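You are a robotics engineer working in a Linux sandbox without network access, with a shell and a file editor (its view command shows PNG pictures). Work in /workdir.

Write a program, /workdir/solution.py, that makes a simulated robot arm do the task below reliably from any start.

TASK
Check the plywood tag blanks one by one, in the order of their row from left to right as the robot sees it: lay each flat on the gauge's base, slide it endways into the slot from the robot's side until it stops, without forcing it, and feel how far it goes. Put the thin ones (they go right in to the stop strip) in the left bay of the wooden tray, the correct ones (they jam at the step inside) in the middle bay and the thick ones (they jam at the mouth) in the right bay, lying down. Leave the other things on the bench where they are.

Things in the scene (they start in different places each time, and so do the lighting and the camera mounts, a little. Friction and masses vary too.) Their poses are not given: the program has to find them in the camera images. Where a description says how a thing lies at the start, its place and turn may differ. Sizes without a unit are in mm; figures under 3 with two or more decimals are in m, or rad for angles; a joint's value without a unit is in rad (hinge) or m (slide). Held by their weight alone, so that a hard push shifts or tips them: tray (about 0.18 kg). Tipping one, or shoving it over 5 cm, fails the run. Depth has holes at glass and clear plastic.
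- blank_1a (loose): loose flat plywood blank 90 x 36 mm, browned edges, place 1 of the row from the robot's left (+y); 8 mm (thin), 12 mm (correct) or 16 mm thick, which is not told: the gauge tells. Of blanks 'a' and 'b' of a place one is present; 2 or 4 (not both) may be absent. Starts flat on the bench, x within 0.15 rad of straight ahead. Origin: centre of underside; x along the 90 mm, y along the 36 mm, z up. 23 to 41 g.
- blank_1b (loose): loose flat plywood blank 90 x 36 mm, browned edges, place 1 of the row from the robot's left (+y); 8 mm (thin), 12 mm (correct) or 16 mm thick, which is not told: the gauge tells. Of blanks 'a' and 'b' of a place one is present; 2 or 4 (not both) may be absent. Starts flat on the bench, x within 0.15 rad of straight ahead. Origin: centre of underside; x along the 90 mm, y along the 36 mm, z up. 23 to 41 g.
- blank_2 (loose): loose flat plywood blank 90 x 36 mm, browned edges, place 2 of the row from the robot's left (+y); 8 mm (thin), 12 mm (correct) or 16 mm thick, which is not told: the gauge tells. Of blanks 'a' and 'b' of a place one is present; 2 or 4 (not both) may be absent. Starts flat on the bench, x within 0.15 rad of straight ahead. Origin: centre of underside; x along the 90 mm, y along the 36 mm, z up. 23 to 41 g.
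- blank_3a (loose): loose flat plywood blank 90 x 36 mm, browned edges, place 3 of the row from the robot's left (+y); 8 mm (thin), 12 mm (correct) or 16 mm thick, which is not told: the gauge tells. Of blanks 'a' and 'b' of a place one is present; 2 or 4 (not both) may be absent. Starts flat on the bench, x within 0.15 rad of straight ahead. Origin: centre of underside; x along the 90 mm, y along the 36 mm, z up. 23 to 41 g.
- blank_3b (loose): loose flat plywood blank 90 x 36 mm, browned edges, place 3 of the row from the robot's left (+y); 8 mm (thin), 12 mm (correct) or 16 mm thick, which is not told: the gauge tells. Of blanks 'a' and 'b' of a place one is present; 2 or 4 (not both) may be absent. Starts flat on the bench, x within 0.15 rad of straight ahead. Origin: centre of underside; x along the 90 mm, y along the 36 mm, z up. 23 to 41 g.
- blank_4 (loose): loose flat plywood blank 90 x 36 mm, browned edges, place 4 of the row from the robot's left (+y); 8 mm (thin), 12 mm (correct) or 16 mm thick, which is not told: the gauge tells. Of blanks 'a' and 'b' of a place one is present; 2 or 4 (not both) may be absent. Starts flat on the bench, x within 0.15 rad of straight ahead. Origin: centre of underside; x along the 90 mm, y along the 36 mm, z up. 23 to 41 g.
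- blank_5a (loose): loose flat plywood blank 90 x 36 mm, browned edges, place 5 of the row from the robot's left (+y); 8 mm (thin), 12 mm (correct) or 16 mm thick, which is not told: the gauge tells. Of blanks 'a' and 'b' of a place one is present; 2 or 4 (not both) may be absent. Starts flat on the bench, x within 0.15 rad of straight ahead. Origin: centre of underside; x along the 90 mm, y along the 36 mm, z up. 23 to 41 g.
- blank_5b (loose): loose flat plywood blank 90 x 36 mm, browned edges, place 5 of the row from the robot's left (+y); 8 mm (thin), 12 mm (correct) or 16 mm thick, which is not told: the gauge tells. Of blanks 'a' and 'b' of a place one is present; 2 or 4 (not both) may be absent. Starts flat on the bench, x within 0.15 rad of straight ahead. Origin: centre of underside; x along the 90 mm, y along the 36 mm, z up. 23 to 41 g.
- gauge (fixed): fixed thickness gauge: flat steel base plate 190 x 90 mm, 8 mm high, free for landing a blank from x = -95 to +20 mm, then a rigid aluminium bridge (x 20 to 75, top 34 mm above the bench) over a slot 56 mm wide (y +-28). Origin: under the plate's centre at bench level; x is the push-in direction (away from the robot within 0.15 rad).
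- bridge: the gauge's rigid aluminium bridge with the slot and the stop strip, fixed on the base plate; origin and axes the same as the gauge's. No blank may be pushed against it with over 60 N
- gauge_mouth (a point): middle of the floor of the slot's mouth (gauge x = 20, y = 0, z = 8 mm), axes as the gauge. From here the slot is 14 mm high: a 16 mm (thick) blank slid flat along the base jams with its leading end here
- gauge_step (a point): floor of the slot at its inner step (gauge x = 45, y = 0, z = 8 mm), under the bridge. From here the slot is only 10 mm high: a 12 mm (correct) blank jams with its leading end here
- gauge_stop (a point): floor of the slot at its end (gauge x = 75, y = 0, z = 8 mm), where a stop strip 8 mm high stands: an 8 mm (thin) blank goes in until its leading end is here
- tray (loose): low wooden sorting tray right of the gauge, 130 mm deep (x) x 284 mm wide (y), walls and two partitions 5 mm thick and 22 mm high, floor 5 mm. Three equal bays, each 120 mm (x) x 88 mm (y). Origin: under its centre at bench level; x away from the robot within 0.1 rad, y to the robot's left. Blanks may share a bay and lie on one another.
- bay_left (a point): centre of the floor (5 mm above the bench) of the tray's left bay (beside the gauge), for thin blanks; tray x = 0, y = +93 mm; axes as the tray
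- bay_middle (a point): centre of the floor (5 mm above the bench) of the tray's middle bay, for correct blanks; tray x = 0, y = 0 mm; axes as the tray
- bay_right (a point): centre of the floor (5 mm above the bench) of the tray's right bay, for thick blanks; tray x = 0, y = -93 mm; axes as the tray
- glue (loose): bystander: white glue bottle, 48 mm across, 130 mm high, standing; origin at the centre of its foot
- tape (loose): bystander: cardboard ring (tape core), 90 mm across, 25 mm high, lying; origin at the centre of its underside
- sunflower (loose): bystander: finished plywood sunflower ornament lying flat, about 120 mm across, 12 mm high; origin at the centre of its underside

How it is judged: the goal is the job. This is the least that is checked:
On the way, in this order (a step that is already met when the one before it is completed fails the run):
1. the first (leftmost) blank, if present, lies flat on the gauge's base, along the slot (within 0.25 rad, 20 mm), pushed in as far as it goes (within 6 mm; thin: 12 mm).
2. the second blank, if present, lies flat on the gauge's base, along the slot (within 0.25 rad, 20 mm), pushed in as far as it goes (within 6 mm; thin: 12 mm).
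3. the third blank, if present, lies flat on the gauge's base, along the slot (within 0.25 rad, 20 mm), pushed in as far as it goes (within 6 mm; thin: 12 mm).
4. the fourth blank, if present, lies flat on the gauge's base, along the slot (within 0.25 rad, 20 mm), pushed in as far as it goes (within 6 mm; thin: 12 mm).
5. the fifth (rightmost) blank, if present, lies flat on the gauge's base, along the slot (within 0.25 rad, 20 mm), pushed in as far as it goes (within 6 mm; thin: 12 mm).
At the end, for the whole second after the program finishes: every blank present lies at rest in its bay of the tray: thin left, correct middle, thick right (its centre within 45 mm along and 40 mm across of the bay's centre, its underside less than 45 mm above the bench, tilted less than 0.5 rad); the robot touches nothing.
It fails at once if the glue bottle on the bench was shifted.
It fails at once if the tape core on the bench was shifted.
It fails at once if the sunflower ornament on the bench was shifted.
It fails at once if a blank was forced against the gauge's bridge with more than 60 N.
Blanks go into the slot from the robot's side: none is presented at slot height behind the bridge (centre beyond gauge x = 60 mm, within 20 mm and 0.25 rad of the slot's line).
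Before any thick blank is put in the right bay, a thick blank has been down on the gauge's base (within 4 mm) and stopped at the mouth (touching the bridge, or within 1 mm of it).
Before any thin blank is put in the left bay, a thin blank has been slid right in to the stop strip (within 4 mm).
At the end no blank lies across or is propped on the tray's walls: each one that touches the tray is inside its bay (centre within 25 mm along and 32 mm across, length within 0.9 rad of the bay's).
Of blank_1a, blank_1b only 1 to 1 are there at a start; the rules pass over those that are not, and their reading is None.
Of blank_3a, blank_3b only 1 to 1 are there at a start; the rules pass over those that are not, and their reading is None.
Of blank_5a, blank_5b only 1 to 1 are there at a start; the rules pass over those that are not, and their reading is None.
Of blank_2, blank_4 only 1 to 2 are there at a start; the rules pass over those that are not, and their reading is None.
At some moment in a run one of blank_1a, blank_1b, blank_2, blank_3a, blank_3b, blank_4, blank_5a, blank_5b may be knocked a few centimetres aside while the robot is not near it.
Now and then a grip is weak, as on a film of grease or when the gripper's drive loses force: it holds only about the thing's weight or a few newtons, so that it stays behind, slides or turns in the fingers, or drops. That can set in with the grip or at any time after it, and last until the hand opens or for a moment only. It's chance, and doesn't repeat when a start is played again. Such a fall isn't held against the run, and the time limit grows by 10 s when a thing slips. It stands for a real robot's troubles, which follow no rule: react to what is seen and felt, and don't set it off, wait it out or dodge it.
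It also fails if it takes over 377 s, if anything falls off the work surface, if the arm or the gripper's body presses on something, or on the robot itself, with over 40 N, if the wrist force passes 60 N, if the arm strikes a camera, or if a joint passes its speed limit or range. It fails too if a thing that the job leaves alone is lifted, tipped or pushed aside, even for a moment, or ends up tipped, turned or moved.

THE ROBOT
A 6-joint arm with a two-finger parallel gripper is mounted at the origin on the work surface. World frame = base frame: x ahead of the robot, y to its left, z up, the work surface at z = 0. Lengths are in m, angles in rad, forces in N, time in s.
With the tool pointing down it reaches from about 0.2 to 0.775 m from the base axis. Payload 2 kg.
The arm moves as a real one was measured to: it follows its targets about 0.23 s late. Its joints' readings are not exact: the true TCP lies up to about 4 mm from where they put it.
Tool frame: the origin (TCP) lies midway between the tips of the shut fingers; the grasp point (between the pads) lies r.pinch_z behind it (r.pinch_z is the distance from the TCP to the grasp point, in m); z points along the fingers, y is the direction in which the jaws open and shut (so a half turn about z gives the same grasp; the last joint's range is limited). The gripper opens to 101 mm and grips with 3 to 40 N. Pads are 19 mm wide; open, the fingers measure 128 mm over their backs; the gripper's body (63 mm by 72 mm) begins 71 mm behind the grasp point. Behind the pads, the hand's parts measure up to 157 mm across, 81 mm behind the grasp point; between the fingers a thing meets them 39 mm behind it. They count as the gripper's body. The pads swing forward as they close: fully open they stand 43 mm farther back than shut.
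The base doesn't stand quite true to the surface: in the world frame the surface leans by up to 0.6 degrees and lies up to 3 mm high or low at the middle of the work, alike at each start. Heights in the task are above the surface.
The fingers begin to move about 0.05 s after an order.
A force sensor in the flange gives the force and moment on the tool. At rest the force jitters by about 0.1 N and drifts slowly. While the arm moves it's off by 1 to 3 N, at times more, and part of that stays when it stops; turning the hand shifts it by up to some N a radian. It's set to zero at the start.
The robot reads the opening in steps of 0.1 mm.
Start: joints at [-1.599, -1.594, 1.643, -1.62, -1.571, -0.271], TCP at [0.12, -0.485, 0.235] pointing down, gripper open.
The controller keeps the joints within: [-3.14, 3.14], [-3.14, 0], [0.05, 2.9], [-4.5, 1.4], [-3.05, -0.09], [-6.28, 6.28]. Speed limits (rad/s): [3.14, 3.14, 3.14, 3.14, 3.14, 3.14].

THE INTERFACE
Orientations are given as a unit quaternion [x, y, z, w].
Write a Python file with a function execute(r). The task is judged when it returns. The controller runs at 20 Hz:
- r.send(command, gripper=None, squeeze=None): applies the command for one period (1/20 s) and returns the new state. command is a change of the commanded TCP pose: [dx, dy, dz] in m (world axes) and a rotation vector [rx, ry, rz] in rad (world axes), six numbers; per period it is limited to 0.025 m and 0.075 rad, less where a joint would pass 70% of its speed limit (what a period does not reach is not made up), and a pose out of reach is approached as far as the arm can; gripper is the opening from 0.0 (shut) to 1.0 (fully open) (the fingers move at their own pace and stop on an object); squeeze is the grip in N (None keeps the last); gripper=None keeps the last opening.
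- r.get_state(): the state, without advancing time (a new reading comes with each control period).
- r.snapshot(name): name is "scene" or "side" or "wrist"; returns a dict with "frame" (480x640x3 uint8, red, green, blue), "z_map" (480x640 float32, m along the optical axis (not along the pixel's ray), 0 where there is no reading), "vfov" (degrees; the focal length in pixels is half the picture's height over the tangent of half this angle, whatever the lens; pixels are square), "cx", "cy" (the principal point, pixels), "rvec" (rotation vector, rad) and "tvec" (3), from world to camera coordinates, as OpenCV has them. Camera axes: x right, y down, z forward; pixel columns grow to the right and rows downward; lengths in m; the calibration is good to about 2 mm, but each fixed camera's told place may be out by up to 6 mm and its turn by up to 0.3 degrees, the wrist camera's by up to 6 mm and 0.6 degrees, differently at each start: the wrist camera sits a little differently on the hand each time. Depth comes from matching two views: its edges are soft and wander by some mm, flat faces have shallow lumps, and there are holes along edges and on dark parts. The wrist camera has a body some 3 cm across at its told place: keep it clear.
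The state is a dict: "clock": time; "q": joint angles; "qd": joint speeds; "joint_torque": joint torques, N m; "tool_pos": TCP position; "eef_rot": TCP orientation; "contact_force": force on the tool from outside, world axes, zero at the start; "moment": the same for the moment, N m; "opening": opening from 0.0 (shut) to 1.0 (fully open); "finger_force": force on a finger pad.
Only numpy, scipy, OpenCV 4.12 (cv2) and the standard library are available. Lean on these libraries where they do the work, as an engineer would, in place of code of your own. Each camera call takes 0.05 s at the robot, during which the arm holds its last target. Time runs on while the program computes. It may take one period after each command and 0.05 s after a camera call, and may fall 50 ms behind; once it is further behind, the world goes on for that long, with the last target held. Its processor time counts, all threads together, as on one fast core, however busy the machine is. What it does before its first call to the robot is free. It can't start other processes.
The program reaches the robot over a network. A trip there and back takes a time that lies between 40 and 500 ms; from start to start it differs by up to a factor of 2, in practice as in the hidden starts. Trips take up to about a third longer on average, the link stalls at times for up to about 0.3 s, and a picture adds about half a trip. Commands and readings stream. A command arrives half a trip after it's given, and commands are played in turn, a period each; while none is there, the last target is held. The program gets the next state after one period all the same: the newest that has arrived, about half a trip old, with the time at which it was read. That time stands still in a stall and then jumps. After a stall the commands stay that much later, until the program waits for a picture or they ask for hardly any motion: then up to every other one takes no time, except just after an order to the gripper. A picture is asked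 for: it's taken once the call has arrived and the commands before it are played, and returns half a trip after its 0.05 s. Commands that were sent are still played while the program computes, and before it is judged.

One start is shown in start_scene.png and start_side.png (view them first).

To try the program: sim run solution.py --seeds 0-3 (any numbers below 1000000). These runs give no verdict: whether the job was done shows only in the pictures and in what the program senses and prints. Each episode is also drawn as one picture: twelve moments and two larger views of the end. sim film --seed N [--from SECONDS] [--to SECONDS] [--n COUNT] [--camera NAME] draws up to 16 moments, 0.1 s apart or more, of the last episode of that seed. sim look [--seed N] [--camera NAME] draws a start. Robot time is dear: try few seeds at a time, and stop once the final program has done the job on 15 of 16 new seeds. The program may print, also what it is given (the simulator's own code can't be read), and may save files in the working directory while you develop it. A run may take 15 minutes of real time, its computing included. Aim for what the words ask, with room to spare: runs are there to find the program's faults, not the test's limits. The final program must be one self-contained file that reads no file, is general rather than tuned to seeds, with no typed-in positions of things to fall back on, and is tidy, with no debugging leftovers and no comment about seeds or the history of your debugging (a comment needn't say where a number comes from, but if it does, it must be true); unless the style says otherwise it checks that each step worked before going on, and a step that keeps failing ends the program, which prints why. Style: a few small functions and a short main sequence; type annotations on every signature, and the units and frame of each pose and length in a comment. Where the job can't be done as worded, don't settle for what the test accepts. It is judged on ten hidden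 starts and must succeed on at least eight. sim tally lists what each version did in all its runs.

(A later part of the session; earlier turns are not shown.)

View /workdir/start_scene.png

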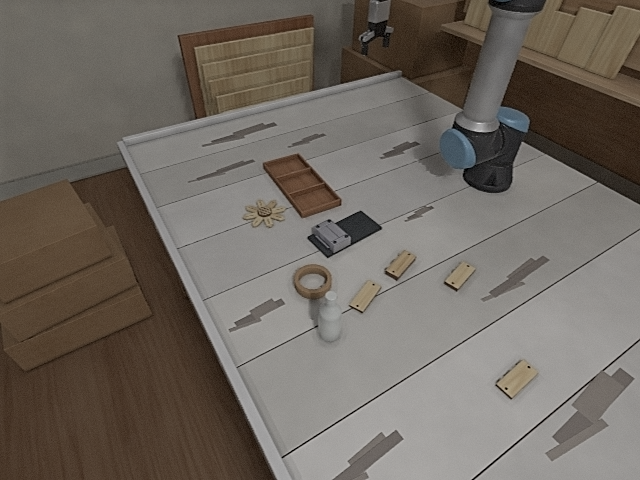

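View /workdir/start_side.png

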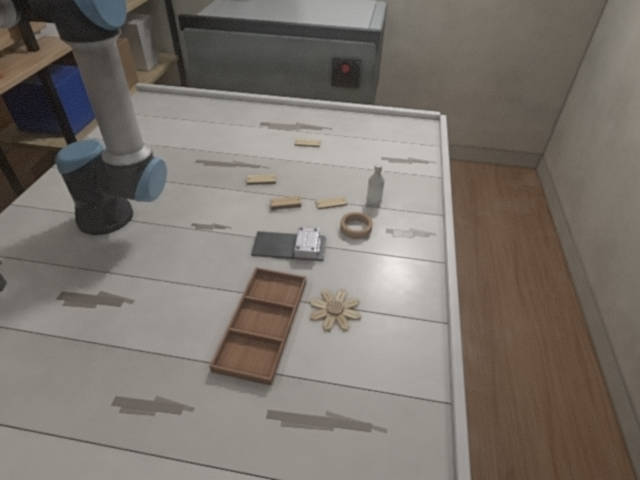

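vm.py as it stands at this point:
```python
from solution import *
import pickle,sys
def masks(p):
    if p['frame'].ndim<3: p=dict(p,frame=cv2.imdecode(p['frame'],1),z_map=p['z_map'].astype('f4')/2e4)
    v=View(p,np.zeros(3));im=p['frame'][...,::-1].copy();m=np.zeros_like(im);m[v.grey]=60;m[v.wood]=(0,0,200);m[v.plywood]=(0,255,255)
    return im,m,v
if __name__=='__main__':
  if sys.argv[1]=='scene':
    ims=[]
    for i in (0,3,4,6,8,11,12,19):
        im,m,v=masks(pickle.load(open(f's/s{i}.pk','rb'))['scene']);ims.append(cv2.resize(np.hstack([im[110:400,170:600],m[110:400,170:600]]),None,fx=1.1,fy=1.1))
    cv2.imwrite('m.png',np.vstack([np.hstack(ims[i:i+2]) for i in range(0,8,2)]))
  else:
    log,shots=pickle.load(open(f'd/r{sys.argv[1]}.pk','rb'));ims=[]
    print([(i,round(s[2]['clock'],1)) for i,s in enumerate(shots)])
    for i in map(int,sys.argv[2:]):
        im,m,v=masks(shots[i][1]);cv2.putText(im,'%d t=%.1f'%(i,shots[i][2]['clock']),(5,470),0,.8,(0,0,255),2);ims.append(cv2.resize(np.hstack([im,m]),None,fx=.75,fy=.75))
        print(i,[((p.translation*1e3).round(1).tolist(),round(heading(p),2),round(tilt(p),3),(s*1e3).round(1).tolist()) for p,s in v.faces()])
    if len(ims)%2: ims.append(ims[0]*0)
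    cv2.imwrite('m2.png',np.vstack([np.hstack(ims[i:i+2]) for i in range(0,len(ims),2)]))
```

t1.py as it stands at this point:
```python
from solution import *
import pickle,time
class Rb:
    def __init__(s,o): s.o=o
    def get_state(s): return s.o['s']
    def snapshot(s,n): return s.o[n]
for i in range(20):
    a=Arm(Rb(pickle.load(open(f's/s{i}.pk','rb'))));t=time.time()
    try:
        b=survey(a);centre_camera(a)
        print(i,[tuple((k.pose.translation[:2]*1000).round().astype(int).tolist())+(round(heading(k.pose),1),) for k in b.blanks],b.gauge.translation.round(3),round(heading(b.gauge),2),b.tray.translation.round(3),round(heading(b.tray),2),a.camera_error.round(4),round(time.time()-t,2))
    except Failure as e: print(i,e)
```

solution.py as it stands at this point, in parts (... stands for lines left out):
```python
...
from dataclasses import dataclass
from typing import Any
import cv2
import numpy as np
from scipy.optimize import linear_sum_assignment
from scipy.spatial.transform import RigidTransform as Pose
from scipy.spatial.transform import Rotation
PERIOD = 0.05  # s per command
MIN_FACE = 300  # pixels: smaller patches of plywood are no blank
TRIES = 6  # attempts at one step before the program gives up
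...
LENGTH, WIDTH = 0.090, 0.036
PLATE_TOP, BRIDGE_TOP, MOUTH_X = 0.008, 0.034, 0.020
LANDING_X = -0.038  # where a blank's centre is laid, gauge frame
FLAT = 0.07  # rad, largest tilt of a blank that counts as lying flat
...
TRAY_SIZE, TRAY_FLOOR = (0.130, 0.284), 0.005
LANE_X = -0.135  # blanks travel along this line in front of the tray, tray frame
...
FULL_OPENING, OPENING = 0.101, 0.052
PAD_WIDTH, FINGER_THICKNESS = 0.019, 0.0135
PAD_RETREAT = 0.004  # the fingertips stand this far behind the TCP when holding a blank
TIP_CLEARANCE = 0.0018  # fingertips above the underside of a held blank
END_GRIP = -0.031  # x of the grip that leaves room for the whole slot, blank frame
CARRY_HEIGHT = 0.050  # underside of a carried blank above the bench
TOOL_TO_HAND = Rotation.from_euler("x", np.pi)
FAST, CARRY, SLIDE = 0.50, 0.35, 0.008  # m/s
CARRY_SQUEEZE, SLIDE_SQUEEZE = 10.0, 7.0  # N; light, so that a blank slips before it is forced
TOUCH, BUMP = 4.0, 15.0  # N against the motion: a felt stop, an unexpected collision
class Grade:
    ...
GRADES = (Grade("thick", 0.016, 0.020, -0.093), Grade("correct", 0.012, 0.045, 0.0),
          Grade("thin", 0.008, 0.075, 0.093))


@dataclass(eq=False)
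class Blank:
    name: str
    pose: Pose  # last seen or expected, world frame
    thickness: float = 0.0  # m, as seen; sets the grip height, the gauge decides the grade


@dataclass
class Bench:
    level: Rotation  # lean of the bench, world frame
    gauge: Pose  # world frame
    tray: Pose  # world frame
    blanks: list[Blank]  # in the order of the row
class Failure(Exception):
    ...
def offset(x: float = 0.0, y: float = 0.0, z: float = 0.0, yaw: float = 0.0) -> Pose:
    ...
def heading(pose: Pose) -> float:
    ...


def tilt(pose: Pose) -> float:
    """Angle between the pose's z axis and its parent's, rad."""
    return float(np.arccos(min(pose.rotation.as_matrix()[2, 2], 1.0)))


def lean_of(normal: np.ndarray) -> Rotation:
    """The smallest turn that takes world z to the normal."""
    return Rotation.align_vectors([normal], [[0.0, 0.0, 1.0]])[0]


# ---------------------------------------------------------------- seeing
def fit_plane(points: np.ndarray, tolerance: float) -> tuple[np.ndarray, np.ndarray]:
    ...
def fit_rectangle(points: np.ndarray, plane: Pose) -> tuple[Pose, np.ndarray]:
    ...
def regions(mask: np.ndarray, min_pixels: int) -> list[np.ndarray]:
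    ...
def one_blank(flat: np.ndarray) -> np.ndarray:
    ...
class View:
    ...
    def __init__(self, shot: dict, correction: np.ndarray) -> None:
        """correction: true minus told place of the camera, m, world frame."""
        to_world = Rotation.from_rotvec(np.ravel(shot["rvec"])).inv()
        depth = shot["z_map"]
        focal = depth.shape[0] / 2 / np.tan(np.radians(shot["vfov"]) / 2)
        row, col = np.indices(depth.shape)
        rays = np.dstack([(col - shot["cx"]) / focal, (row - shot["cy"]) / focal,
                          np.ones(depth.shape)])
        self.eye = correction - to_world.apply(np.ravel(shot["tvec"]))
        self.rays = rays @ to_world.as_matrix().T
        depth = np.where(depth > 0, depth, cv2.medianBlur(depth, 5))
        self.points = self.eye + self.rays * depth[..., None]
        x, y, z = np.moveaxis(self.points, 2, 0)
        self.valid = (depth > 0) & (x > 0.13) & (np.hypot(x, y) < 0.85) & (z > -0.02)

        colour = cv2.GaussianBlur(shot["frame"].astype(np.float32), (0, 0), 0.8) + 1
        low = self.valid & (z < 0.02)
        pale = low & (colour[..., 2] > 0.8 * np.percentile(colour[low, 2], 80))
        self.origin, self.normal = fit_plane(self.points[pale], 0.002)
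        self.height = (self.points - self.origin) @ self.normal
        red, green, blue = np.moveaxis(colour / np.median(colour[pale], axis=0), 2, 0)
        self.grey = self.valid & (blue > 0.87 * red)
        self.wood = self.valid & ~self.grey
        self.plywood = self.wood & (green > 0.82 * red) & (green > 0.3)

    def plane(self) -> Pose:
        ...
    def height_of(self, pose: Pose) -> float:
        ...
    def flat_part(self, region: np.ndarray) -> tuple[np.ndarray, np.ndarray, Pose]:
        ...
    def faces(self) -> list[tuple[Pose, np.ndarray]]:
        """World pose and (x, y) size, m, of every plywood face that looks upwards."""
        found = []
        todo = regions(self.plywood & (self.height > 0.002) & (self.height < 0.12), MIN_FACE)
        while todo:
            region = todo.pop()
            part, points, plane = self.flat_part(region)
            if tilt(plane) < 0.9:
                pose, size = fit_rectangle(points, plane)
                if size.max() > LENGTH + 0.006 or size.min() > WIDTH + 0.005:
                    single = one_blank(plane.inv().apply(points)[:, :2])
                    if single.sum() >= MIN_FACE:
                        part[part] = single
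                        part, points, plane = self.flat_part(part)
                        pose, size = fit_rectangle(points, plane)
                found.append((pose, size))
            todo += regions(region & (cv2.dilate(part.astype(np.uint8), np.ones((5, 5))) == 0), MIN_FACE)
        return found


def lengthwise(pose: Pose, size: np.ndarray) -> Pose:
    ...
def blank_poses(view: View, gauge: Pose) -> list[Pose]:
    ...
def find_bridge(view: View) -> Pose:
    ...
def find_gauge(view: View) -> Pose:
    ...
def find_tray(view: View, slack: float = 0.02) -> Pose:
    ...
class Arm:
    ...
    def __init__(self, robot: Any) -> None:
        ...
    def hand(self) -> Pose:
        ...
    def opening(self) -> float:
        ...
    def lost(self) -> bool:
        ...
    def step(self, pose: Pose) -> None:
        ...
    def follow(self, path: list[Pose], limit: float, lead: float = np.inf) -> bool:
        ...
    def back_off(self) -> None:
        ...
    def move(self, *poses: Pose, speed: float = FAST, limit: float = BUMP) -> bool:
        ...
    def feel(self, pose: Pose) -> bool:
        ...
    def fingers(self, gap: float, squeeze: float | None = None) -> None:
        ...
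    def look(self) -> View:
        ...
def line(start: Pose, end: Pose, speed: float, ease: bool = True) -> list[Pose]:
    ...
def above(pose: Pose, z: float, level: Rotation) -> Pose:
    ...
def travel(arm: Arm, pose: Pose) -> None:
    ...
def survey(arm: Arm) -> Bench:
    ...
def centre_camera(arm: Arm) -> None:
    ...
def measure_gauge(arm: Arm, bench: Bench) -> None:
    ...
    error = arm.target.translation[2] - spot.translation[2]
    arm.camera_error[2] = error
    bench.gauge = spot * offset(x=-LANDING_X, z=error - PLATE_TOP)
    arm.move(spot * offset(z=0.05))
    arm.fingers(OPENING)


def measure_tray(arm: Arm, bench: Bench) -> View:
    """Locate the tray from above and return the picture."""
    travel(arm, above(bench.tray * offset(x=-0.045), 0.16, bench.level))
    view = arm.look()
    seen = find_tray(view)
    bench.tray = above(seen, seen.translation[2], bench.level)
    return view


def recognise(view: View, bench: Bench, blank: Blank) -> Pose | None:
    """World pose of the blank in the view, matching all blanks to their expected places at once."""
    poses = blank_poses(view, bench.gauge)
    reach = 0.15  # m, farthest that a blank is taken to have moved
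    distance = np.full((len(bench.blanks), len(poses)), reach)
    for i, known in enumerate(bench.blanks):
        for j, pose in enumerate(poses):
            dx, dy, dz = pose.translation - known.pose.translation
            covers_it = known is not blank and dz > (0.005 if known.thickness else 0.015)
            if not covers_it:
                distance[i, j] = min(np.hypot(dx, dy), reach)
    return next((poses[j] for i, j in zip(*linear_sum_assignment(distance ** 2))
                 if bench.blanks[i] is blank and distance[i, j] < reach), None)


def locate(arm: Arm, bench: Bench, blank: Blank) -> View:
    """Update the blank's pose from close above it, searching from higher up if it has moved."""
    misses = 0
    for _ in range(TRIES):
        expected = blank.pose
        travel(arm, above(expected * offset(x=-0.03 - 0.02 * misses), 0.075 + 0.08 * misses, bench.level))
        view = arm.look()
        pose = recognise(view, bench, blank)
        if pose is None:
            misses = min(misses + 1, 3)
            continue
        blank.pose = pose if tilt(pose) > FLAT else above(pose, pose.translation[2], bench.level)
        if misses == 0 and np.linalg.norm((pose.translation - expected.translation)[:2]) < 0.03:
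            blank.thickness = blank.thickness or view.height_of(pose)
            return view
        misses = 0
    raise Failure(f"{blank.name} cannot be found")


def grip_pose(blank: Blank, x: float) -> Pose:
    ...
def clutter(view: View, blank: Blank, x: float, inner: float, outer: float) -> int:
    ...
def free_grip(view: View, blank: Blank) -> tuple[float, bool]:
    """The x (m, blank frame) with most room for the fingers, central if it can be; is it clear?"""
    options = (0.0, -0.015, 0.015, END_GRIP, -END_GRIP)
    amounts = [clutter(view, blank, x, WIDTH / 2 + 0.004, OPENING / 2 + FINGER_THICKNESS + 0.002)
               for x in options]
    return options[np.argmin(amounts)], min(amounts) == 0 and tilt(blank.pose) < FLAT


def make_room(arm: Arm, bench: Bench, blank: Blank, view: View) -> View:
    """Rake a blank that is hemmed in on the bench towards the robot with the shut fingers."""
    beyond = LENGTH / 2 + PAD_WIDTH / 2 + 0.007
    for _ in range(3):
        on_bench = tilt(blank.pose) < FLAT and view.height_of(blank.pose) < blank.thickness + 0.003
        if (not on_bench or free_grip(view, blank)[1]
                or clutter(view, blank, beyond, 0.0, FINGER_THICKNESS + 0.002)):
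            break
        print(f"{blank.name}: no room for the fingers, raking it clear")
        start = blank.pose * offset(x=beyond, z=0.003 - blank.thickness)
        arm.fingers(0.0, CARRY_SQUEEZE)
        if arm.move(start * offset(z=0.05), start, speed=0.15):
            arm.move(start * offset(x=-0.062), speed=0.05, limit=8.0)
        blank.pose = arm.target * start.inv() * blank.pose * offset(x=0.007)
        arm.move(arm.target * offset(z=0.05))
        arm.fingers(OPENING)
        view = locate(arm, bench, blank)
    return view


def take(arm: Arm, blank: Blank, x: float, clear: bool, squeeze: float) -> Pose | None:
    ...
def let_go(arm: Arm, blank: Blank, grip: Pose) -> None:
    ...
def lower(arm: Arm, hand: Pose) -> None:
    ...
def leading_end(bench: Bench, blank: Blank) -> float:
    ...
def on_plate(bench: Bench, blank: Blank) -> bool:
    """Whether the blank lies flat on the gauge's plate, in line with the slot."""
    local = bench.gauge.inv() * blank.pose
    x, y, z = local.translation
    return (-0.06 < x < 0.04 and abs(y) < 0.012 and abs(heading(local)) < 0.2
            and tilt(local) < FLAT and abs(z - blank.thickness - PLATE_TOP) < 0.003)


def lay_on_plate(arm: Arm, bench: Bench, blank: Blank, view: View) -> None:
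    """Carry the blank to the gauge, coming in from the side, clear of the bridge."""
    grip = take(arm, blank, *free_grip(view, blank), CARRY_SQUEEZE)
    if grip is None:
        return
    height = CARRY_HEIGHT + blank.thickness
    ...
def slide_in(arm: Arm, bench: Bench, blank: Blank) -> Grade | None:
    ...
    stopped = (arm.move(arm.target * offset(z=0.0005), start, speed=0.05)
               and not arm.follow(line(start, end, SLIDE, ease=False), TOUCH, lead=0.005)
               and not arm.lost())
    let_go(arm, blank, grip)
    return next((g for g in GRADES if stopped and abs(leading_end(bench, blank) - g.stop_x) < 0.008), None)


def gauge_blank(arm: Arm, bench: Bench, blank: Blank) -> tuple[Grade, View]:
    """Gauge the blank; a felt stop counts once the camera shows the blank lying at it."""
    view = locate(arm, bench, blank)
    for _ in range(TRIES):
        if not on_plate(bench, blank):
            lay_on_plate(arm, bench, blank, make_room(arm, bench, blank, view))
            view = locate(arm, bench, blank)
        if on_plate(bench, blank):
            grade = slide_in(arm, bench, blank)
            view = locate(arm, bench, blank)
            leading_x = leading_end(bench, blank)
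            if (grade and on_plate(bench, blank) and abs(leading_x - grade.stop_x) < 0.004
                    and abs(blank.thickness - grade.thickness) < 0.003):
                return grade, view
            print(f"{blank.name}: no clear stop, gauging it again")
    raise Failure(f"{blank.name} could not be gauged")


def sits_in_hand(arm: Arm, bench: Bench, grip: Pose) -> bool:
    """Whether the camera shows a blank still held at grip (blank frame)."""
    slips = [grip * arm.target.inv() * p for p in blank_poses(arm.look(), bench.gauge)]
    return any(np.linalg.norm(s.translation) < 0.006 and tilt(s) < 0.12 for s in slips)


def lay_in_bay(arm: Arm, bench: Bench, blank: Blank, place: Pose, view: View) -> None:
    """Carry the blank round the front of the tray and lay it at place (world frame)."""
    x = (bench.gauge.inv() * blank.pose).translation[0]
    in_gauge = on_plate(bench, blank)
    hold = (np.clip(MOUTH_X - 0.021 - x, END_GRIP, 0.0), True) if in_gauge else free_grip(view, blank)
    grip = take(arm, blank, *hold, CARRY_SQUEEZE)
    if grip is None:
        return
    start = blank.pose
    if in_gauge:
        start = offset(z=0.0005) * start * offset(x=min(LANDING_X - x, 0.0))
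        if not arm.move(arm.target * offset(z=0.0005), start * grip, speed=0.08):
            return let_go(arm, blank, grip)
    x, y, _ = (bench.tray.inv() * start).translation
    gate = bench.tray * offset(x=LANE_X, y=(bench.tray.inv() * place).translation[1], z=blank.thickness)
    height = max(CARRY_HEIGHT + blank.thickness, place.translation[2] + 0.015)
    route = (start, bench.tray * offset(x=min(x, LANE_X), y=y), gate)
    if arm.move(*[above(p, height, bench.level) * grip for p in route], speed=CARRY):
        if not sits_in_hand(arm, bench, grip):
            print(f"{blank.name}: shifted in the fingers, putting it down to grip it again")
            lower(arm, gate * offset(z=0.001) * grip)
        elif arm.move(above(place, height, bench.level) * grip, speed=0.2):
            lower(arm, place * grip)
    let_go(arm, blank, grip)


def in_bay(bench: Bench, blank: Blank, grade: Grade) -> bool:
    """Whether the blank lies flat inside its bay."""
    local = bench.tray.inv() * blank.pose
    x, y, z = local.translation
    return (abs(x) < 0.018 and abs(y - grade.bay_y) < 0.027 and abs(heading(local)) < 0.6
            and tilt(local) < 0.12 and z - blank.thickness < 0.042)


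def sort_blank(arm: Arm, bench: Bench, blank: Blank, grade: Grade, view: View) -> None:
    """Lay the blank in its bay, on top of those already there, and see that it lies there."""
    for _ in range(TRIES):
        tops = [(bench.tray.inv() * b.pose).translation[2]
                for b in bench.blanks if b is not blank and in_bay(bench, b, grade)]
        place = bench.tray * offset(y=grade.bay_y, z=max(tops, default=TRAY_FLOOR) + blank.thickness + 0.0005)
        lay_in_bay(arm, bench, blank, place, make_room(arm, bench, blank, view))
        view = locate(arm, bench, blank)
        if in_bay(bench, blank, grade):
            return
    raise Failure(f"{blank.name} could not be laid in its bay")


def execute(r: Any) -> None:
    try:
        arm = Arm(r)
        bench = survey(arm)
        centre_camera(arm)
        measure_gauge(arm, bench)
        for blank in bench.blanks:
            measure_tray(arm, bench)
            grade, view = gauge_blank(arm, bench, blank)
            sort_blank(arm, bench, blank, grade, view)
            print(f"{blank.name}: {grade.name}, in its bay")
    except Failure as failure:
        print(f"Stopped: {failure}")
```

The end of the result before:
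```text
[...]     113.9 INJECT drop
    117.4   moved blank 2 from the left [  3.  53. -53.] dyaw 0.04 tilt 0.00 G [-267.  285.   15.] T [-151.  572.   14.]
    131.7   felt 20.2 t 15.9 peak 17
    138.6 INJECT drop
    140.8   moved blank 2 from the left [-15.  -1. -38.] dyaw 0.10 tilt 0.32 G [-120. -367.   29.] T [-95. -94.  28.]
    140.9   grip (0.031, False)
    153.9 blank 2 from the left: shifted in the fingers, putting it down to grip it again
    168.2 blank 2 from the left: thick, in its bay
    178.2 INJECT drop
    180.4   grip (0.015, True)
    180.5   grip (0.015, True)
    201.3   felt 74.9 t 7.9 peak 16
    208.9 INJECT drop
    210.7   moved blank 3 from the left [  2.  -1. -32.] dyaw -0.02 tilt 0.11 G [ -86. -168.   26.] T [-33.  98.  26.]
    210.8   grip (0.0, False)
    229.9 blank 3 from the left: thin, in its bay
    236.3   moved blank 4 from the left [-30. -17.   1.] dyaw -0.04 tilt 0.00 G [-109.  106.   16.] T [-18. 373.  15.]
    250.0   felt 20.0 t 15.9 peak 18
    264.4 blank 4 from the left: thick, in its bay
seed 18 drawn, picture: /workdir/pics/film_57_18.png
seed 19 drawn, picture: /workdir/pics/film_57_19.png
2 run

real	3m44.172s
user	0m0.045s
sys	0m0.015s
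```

```bash
cd /workdir; python3 vm.py 18 0 | head -1; python3 - <<'E'
import pickle,subprocess,numpy as np
sh=pickle.load(open('/workdir/d/r18.pk','rb'))[1];t=np.array([s[2]['clock'] for s in sh])
ids=[str(np.argmin(abs(t-x))) for x in (29.7,38.7,67.7,124,136.8,141.3,162.3,171)]
print(subprocess.run(['python3','vm.py','18']+ids,capture_output=True,text=True).stdout.split('\n',1)[1])
E
```

View /workdir/m2.png

```text
[(0, 0.2), (1, 0.5), (2, 4.4), (3, 19.0), (4, 22.9), (5, 29.6), (6, 38.5), (7, 46.6), (8, 60.0), (9, 67.7), (10, 80.9), (11, 86.9), (12, 89.1), (13, 92.7), (14, 94.0), (15, 100.0), (16, 109.4), (17, 116.5), (18, 123.9), (19, 136.7), (20, 141.2), (21, 144.9), (22, 150.8), (23, 153.0), (24, 156.1), (25, 162.0), (26, 171.0), (27, 179.6), (28, 189.6), (29, 197.0), (30, 210.1), (31, 215.9), (32, 217.8), (33, 220.7), (34, 229.7), (35, 236.4), (36, 243.0), (37, 248.7)]
5 [([542.0, 82.4, 11.7], -0.12, 0.012, [89.9, 36.6]), ([616.5, 210.9, 15.8], -0.24, 0.016, [72.0, 35.9]), ([585.4, 134.0, 19.8], -0.14, 0.013, [89.5, 36.5])]
6 [([592.1, 216.4, 15.9], -0.12, 0.017, [25.1, 37.5]), ([567.5, 136.7, 20.1], -0.14, 0.013, [53.7, 36.6]), ([485.8, 89.9, 11.5], -0.12, 0.013, [89.4, 36.7])]
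9 [([503.7, -153.5, 31.0], -0.01, 0.306, [89.4, 35.9])]
18 [([540.0, -155.5, 17.1], 0.0, 0.013, [65.4, 35.4]), ([457.8, -340.3, 33.5], 0.01, 0.318, [89.5, 36.1])]
19 [([529.6, -171.6, 17.0], -0.3, 0.035, [52.1, 15.0]), ([425.7, -339.2, 71.2], -0.0, 0.006, [72.6, 37.0])]
20 [([512.3, -164.0, 17.0], 0.0, 0.016, [11.0, 20.2]), ([416.6, -340.2, 20.5], -0.0, 0.012, [89.5, 36.0])]
25 [([584.1, 135.5, 19.2], -0.13, 0.088, [90.2, 36.0]), ([583.0, 172.4, 15.5], -0.14, 0.015, [90.2, 35.5])]
26 [([581.5, 135.3, 19.6], -0.14, 0.069, [84.2, 36.2]), ([527.4, 180.6, 15.2], -0.14, 0.014, [88.8, 36.7])]
```

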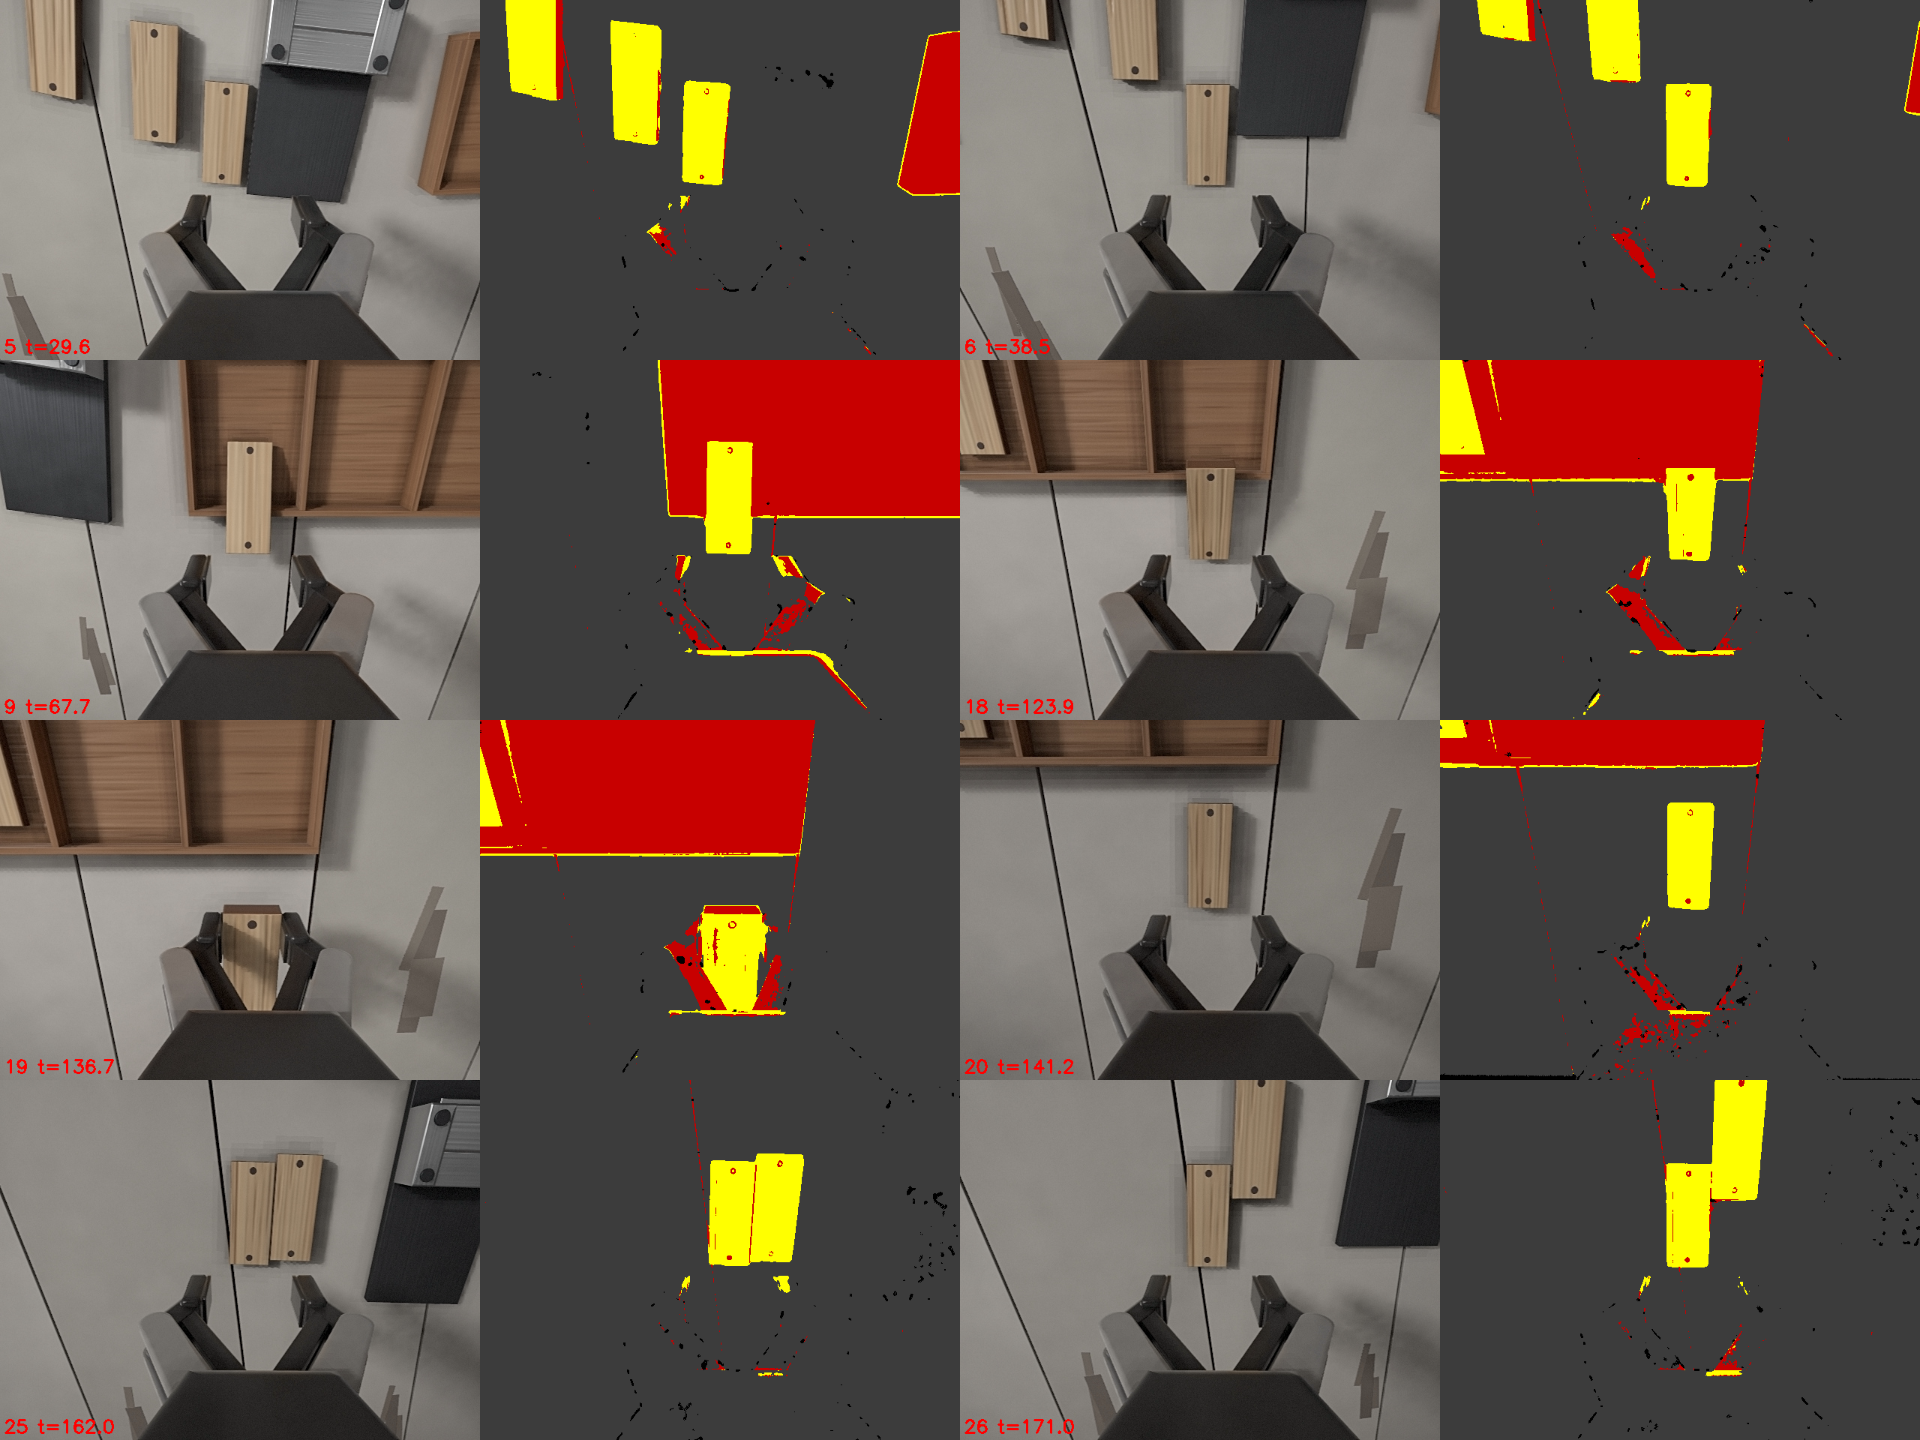

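```bash
cd /workdir; python3 - <<'E'
s=open('solution.py').read()
def rep(a,b,new):
    global s
    i=s.index(a);j=s.index(b,i) if b else len(s);s=s[:i]+new+s[j:]
def sub(a,b):
    global s
    assert a in s,a
    s=s.replace(a,b)
sub("(green > 0.3)","(green > 0.24)")
rep("                pose, size = fit_rectangle(points, plane)\n                if size.max()","            todo += regions",'''                size = fit_rectangle(points, plane)[1]
                if size.max() > LENGTH + 0.006 or size.min() > WIDTH + 0.005:
                    single = one_blank(plane.inv().apply(points)[:, :2])
                    if single.sum() >= MIN_FACE:
                        part[part] = single
                found.append(fit_rectangle(*self.flat_part(part)[1:]))
''')
rep("def sits_in_hand","def lay_in_bay",'''def sits_in_hand(arm: Arm, grip: Pose) -> bool:
    """Whether the camera shows the leading end of a blank still held at grip (blank frame)."""
    slips = [grip * arm.target.inv() * pose * offset(x=(size[0] - LENGTH) / 2)
             for pose, size in arm.look().faces()]
    return any(np.linalg.norm(s.translation) < 0.006 and tilt(s) < 0.12 for s in slips)


''')
sub("sits_in_hand(arm, bench, grip)","sits_in_hand(arm, grip)")
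sub("the gauge decides the grade\n","the gauge decides the grade\n    grade: Grade | None = None\n")
sub("blank: Blank) -> tuple[Grade, View]:","blank: Blank) -> View:")
sub("                return grade, view\n","                blank.grade = grade\n                return view\n")
sub("blank: Blank, grade: Grade, view: View)","blank: Blank, view: View)")
sub('''and see that it lies there."""\n''','''and see that it lies there."""\n    grade = blank.grade\n''')
rep("def measure_tray","def recognise","")
rep("def execute",None,'''def check_tray(arm: Arm, bench: Bench) -> None:
    """Locate the tray from above, and sort again any blank that has left its bay."""
    travel(arm, above(bench.tray * offset(x=-0.045), 0.16, bench.level))
    view = arm.look()
    seen = find_tray(view)
    bench.tray = above(seen, seen.translation[2], bench.level)
    for blank in bench.blanks:
        pose = recognise(view, bench, blank) if blank.grade else None
        if pose is not None and gap_between(pose, blank.pose) > 0.01:
            print(f"{blank.name}: has moved in the tray")
            close_view = locate(arm, bench, blank)
            if not in_bay(bench, blank, blank.grade):
                sort_blank(arm, bench, blank, close_view)


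def execute(r: Any) -> None:
    try:
        arm = Arm(r)
        bench = survey(arm)
        centre_camera(arm)
        measure_gauge(arm, bench)
        check_tray(arm, bench)
        for blank in bench.blanks:
            view = gauge_blank(arm, bench, blank)
            sort_blank(arm, bench, blank, view)
            check_tray(arm, bench)
            print(f"{blank.name}: {blank.grade.name}, in its bay")
    except Failure as failure:
        print(f"Stopped: {failure}")
''')
sub("def lean_of(",'''def gap_between(a: Pose, b: Pose) -> float:
    """Horizontal distance between two poses (world frame), m."""
    return float(np.linalg.norm((a.translation - b.translation)[:2]))


def lean_of(''')
sub("np.linalg.norm((pose.translation - expected.translation)[:2])","gap_between(pose, expected)")
sub("dx, dy, dz = pose.translation - known.pose.translation","rise = pose.translation[2] - known.pose.translation[2]")
sub("blank and dz >","blank and rise >");sub("min(np.hypot(dx, dy), reach)","min(gap_between(pose, known.pose), reach)")
open('solution.py','w').write(s)
E
python3 vm.py 18 25 26 19 | tail -3; python3 t1.py | awk '{print NF}' | xargs; awk 'length>100' solution.py; sed -n '/^def travel/,$p' solution.py
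```

```text
25 [([584.3, 135.4, 19.7], -0.13, 0.014, [89.7, 36.2]), ([583.0, 172.4, 15.5], -0.14, 0.016, [90.2, 35.5])]
26 [([581.5, 135.3, 19.9], -0.14, 0.011, [83.8, 36.3]), ([527.4, 180.6, 15.2], -0.14, 0.013, [88.8, 36.7])]
19 [([529.6, -171.6, 17.0], -0.3, 0.035, [52.1, 15.0]), ([425.7, -339.2, 71.2], -0.01, 0.006, [72.5, 37.6])]
33 29 32 28 31 28 29 31 33 31 32 28 31 31 31 28 32 31 28 31
            todo += regions(region & (cv2.dilate(part.astype(np.uint8), np.ones((5, 5))) == 0), MIN_FACE)
    x, y, _ = np.moveaxis(rough.inv().apply(view.points.reshape(-1, 3)).reshape(view.points.shape), 2, 0)
            elif distance < 0.0007 and (path[i].rotation * self.hand().rotation.inv()).magnitude() < 0.01:
            stalled = len(recent) == 4 and np.ptp(recent) < 0.0003 and abs(recent[0] - before) > 0.002
        travel(arm, above(expected * offset(x=-0.03 - 0.02 * misses), 0.075 + 0.08 * misses, bench.level))
    low = (px < PAD_WIDTH / 2 + 0.003) & (py > inner) & (py < outer) & (pz > 0.004 - blank.thickness)
    return next((g for g in GRADES if stopped and abs(leading_end(bench, blank) - g.stop_x) < 0.008), None)
    hold = (np.clip(MOUTH_X - 0.021 - x, END_GRIP, 0.0), True) if in_gauge else free_grip(view, blank)
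    gate = bench.tray * offset(x=LANE_X, y=(bench.tray.inv() * place).translation[1], z=blank.thickness)
        place = bench.tray * offset(y=grade.bay_y, z=max(tops, default=TRAY_FLOOR) + blank.thickness + 0.0005)
def travel(arm: Arm, pose: Pose) -> None:
    """Take the empty hand to a pose (world frame), crossing at the higher of the two heights."""
    here = arm.target
    rise = pose.translation[2] - here.translation[2]
    corner = offset(z=rise) * here if rise > 0 else offset(z=-rise) * pose
    if not arm.move(corner, pose):
        raise Failure("the empty hand ran into something")


# ---------------------------------------------------------------- the job

def survey(arm: Arm) -> Bench:
    """Rough places of everything, and the order of the row, from the scene camera."""
    view = View(arm.robot.snapshot("scene"), np.zeros(3))
    poses = []
    for region in regions(view.plywood, 120):
        core = cv2.erode(region.astype(np.uint8), np.ones((3, 3))) > 0
        pose, size = fit_rectangle(view.points[core], view.plane())
        top = np.median(view.height[region])
        if 0.004 < top < 0.019 and 0.050 < size.max() < 0.115 and 0.020 < size.min() < 0.050:
            poses.append(lengthwise(pose, size) * offset(z=top))
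    if len(poses) not in (4, 5):
        raise Failure(f"{len(poses)} blanks are seen where there should be 4 or 5")
    poses.sort(key=lambda p: -p.translation[1])
    blanks = [Blank(f"blank {i + 1} from the left", p) for i, p in enumerate(poses)]
    return Bench(lean_of(view.normal), find_bridge(view), find_tray(view, slack=0.08), blanks)


def centre_camera(arm: Arm) -> None:
    """Find the wrist camera's error across the hand from where it sees the wide-open pads."""
    view = arm.look()
    x, y, z = arm.target.inv().apply(view.points.reshape(-1, 3)).T
    pads = (np.abs(z - 0.061) < 0.007) & (np.abs(x) < 0.025) & (np.abs(y) < 0.075)
    left, right = y[pads & (y > 0)], y[pads & (y < 0)]
    if min(len(left), len(right)) < 100:
        raise Failure("the wrist camera does not see the pads")
    arm.camera_error[0] = PAD_WIDTH / 2 - np.percentile(x[pads], 80)
    arm.camera_error[1] = -(np.percentile(left, 15) + np.percentile(right, 85)) / 2


def measure_gauge(arm: Arm, bench: Bench) -> None:
    """Locate the gauge from close by; a touch on its plate gives the camera's height error."""
    travel(arm, above(bench.gauge * offset(x=-0.06), 0.11, bench.level))
    seen = find_gauge(arm.look())
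    arm.fingers(0.0, CARRY_SQUEEZE)
    spot = seen * offset(x=LANDING_X, z=PLATE_TOP)
    spot = above(spot, spot.translation[2], bench.level)
    if not (arm.move(spot * offset(z=0.008)) and arm.feel(spot * offset(z=-0.010))):
        raise Failure("the gauge's plate is not felt where it is seen")
    error = arm.target.translation[2] - spot.translation[2]
    arm.camera_error[2] = error
    bench.gauge = spot * offset(x=-LANDING_X, z=error - PLATE_TOP)
    arm.move(spot * offset(z=0.05))
    arm.fingers(OPENING)


def recognise(view: View, bench: Bench, blank: Blank) -> Pose | None:
    """World pose of the blank in the view, matching all blanks to their expected places at once."""
    poses = blank_poses(view, bench.gauge)
    reach = 0.15  # m, farthest that a blank is taken to have moved
    distance = np.full((len(bench.blanks), len(poses)), reach)
    for i, known in enumerate(bench.blanks):
        for j, pose in enumerate(poses):
            rise = pose.translation[2] - known.pose.translation[2]
            covers_it = known is not blank and rise > (0.005 if known.thickness else 0.015)
            if not covers_it:
                distance[i, j] = min(gap_between(pose, known.pose), reach)
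    return next((poses[j] for i, j in zip(*linear_sum_assignment(distance ** 2))
                 if bench.blanks[i] is blank and distance[i, j] < reach), None)


def locate(arm: Arm, bench: Bench, blank: Blank) -> View:
    """Update the blank's pose from close above it, searching from higher up if it has moved."""
    misses = 0
    for _ in range(TRIES):
        expected = blank.pose
        travel(arm, above(expected * offset(x=-0.03 - 0.02 * misses), 0.075 + 0.08 * misses, bench.level))
        view = arm.look()
        pose = recognise(view, bench, blank)
        if pose is None:
            misses = min(misses + 1, 3)
            continue
        blank.pose = pose if tilt(pose) > FLAT else above(pose, pose.translation[2], bench.level)
        if misses == 0 and gap_between(pose, expected) < 0.03:
            blank.thickness = blank.thickness or view.height_of(pose)
            return view
        misses = 0
    raise Failure(f"{blank.name} cannot be found")


def grip_pose(blank: Blank, x: float) -> Pose:
    """Hand pose, blank frame, for a grip x (m) along the blank."""
    return offset(x=x, z=TIP_CLEARANCE - PAD_RETREAT - blank.thickness)


def clutter(view: View, blank: Blank, x: float, inner: float, outer: float) -> int:
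    """How much is in the hand's way with its fingers at x, inner < |y| < outer (m, blank frame)."""
    px, py, pz = blank.pose.inv().apply(view.points[view.valid]).T
    px, py = np.abs(px - x), np.abs(py)
    low = (px < PAD_WIDTH / 2 + 0.003) & (py > inner) & (py < outer) & (pz > 0.004 - blank.thickness)
    tall = (px < 0.040) & (py < 0.062) & (pz > 0.032)  # would meet the links or the body
    return int(np.sum((low | tall) & (pz < 0.050))) // 40


def free_grip(view: View, blank: Blank) -> tuple[float, bool]:
    """The x (m, blank frame) with most room for the fingers, central if it can be; is it clear?"""
    options = (0.0, -0.015, 0.015, END_GRIP, -END_GRIP)
    amounts = [clutter(view, blank, x, WIDTH / 2 + 0.004, OPENING / 2 + FINGER_THICKNESS + 0.002)
               for x in options]
    return options[np.argmin(amounts)], min(amounts) == 0 and tilt(blank.pose) < FLAT


def make_room(arm: Arm, bench: Bench, blank: Blank, view: View) -> View:
    """Rake a blank that is hemmed in on the bench towards the robot with the shut fingers."""
    beyond = LENGTH / 2 + PAD_WIDTH / 2 + 0.007
    for _ in range(3):
        on_bench = tilt(blank.pose) < FLAT and view.height_of(blank.pose) < blank.thickness + 0.003
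        if (not on_bench or free_grip(view, blank)[1]
                or clutter(view, blank, beyond, 0.0, FINGER_THICKNESS + 0.002)):
            break
        print(f"{blank.name}: no room for the fingers, raking it clear")
        start = blank.pose * offset(x=beyond, z=0.003 - blank.thickness)
        arm.fingers(0.0, CARRY_SQUEEZE)
        if arm.move(start * offset(z=0.05), start, speed=0.15):
            arm.move(start * offset(x=-0.062), speed=0.05, limit=8.0)
        blank.pose = arm.target * start.inv() * blank.pose * offset(x=0.007)
        arm.move(arm.target * offset(z=0.05))
        arm.fingers(OPENING)
        view = locate(arm, bench, blank)
    return view


def take(arm: Arm, blank: Blank, x: float, clear: bool, squeeze: float) -> Pose | None:
    """Grip the blank x (m) along it; the hand's pose in the blank frame, or None without a grip.

    Where the fingers' way is not known to be clear, they feel their way down.
    """
    hand = blank.pose * grip_pose(blank, x)
    if clear:
        arrived = arm.move(hand * offset(z=0.035), hand, speed=0.15)
    else:
        arrived = arm.move(hand * offset(z=0.035), hand * offset(z=0.018), speed=0.15)
        if arrived and arm.feel(hand):
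            arm.move(arm.target * offset(z=PAD_RETREAT))
    if arrived:
        arm.fingers(0.0, squeeze)
        arm.holding = abs(arm.opening() - WIDTH) < 0.004
    if arm.holding:
        return blank.pose.inv() * arm.target
    print(f"{blank.name}: no grip")
    arm.fingers(OPENING)
    return None


def let_go(arm: Arm, blank: Blank, grip: Pose) -> None:
    """Open the hand and expect the blank where the hand, at grip (blank frame), had it."""
    if arm.lost():
        print(f"{blank.name}: slipped from the fingers")
    blank.pose = arm.target * grip.inv()
    arm.fingers(OPENING)


def lower(arm: Arm, hand: Pose) -> None:
    """Bring a held blank down to a hand pose (world frame), or until it rests on something."""
    if arm.move(hand * offset(z=0.008), speed=0.15, limit=8.0):
        arm.move(hand, speed=0.02, limit=TOUCH)


def leading_end(bench: Bench, blank: Blank) -> float:
    """x of the blank's leading end, m, gauge frame."""
    return (bench.gauge.inv() * blank.pose).translation[0] + LENGTH / 2


def on_plate(bench: Bench, blank: Blank) -> bool:
    """Whether the blank lies flat on the gauge's plate, in line with the slot."""
    local = bench.gauge.inv() * blank.pose
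    x, y, z = local.translation
    return (-0.06 < x < 0.04 and abs(y) < 0.012 and abs(heading(local)) < 0.2
            and tilt(local) < FLAT and abs(z - blank.thickness - PLATE_TOP) < 0.003)


def lay_on_plate(arm: Arm, bench: Bench, blank: Blank, view: View) -> None:
    """Carry the blank to the gauge, coming in from the side, clear of the bridge."""
    grip = take(arm, blank, *free_grip(view, blank), CARRY_SQUEEZE)
    if grip is None:
        return
    height = CARRY_HEIGHT + blank.thickness
    landing = bench.gauge * offset(x=LANDING_X, z=PLATE_TOP + blank.thickness + 0.0005)
    drawn_in = offset(x=min(landing.translation[0] - blank.pose.translation[0], 0.0)) * blank.pose
    route = [above(p, height, bench.level) * grip for p in (blank.pose, drawn_in, landing)]
    if arm.move(*route, speed=CARRY):
        lower(arm, landing * grip)
    let_go(arm, blank, grip)


def slide_in(arm: Arm, bench: Bench, blank: Blank) -> Grade | None:
    """Slide the blank into the slot until it stops; the grade whose stop was felt, if any."""
    grip = take(arm, blank, END_GRIP, True, SLIDE_SQUEEZE)
    if grip is None:
        return None
    z = (bench.gauge.inv() * blank.pose).translation[2] + 0.0005
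    start, end = [bench.gauge * offset(x=leading_x - LENGTH / 2, z=z) * grip
                  for leading_x in (MOUTH_X - 0.008, GRADES[-1].stop_x + 0.005)]
    stopped = (arm.move(arm.target * offset(z=0.0005), start, speed=0.05)
               and not arm.follow(line(start, end, SLIDE, ease=False), TOUCH, lead=0.005)
               and not arm.lost())
    let_go(arm, blank, grip)
    return next((g for g in GRADES if stopped and abs(leading_end(bench, blank) - g.stop_x) < 0.008), None)


def gauge_blank(arm: Arm, bench: Bench, blank: Blank) -> View:
    """Gauge the blank; a felt stop counts once the camera shows the blank lying at it."""
    view = locate(arm, bench, blank)
    for _ in range(TRIES):
        if not on_plate(bench, blank):
            lay_on_plate(arm, bench, blank, make_room(arm, bench, blank, view))
            view = locate(arm, bench, blank)
        if on_plate(bench, blank):
            grade = slide_in(arm, bench, blank)
            view = locate(arm, bench, blank)
            leading_x = leading_end(bench, blank)
            if (grade and on_plate(bench, blank) and abs(leading_x - grade.stop_x) < 0.004
                    and abs(blank.thickness - grade.thickness) < 0.003):
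                blank.grade = grade
                return view
            print(f"{blank.name}: no clear stop, gauging it again")
    raise Failure(f"{blank.name} could not be gauged")


def sits_in_hand(arm: Arm, grip: Pose) -> bool:
    """Whether the camera shows the leading end of a blank still held at grip (blank frame)."""
    slips = [grip * arm.target.inv() * pose * offset(x=(size[0] - LENGTH) / 2)
             for pose, size in arm.look().faces()]
    return any(np.linalg.norm(s.translation) < 0.006 and tilt(s) < 0.12 for s in slips)


def lay_in_bay(arm: Arm, bench: Bench, blank: Blank, place: Pose, view: View) -> None:
    """Carry the blank round the front of the tray and lay it at place (world frame)."""
    x = (bench.gauge.inv() * blank.pose).translation[0]
    in_gauge = on_plate(bench, blank)
    hold = (np.clip(MOUTH_X - 0.021 - x, END_GRIP, 0.0), True) if in_gauge else free_grip(view, blank)
    grip = take(arm, blank, *hold, CARRY_SQUEEZE)
    if grip is None:
        return
    start = blank.pose
    if in_gauge:
        start = offset(z=0.0005) * start * offset(x=min(LANDING_X - x, 0.0))
        if not arm.move(arm.target * offset(z=0.0005), start * grip, speed=0.08):
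            return let_go(arm, blank, grip)
    x, y, _ = (bench.tray.inv() * start).translation
    gate = bench.tray * offset(x=LANE_X, y=(bench.tray.inv() * place).translation[1], z=blank.thickness)
    height = max(CARRY_HEIGHT + blank.thickness, place.translation[2] + 0.015)
    route = (start, bench.tray * offset(x=min(x, LANE_X), y=y), gate)
    if arm.move(*[above(p, height, bench.level) * grip for p in route], speed=CARRY):
        if not sits_in_hand(arm, grip):
            print(f"{blank.name}: shifted in the fingers, putting it down to grip it again")
            lower(arm, gate * offset(z=0.001) * grip)
        elif arm.move(above(place, height, bench.level) * grip, speed=0.2):
            lower(arm, place * grip)
    let_go(arm, blank, grip)


def in_bay(bench: Bench, blank: Blank, grade: Grade) -> bool:
    """Whether the blank lies flat inside its bay."""
    local = bench.tray.inv() * blank.pose
    x, y, z = local.translation
    return (abs(x) < 0.018 and abs(y - grade.bay_y) < 0.027 and abs(heading(local)) < 0.6
            and tilt(local) < 0.12 and z - blank.thickness < 0.042)


def sort_blank(arm: Arm, bench: Bench, blank: Blank, view: View) -> None:
    """Lay the blank in its bay, on top of those already there, and see that it lies there."""
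    grade = blank.grade
    for _ in range(TRIES):
        tops = [(bench.tray.inv() * b.pose).translation[2]
                for b in bench.blanks if b is not blank and in_bay(bench, b, grade)]
        place = bench.tray * offset(y=grade.bay_y, z=max(tops, default=TRAY_FLOOR) + blank.thickness + 0.0005)
        lay_in_bay(arm, bench, blank, place, make_room(arm, bench, blank, view))
        view = locate(arm, bench, blank)
        if in_bay(bench, blank, grade):
            return
    raise Failure(f"{blank.name} could not be laid in its bay")


def check_tray(arm: Arm, bench: Bench) -> None:
    """Locate the tray from above, and sort again any blank that has left its bay."""
    travel(arm, above(bench.tray * offset(x=-0.045), 0.16, bench.level))
    view = arm.look()
    seen = find_tray(view)
    bench.tray = above(seen, seen.translation[2], bench.level)
    for blank in bench.blanks:
        pose = recognise(view, bench, blank) if blank.grade else None
        if pose is not None and gap_between(pose, blank.pose) > 0.01:
            print(f"{blank.name}: has moved in the tray")
            close_view = locate(arm, bench, blank)
            if not in_bay(bench, blank, blank.grade):
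                sort_blank(arm, bench, blank, close_view)


def execute(r: Any) -> None:
    try:
        arm = Arm(r)
        bench = survey(arm)
        centre_camera(arm)
        measure_gauge(arm, bench)
        check_tray(arm, bench)
        for blank in bench.blanks:
            view = gauge_blank(arm, bench, blank)
            sort_blank(arm, bench, blank, view)
            check_tray(arm, bench)
            print(f"{blank.name}: {blank.grade.name}, in its bay")
    except Failure as failure:
        print(f"Stopped: {failure}")
```

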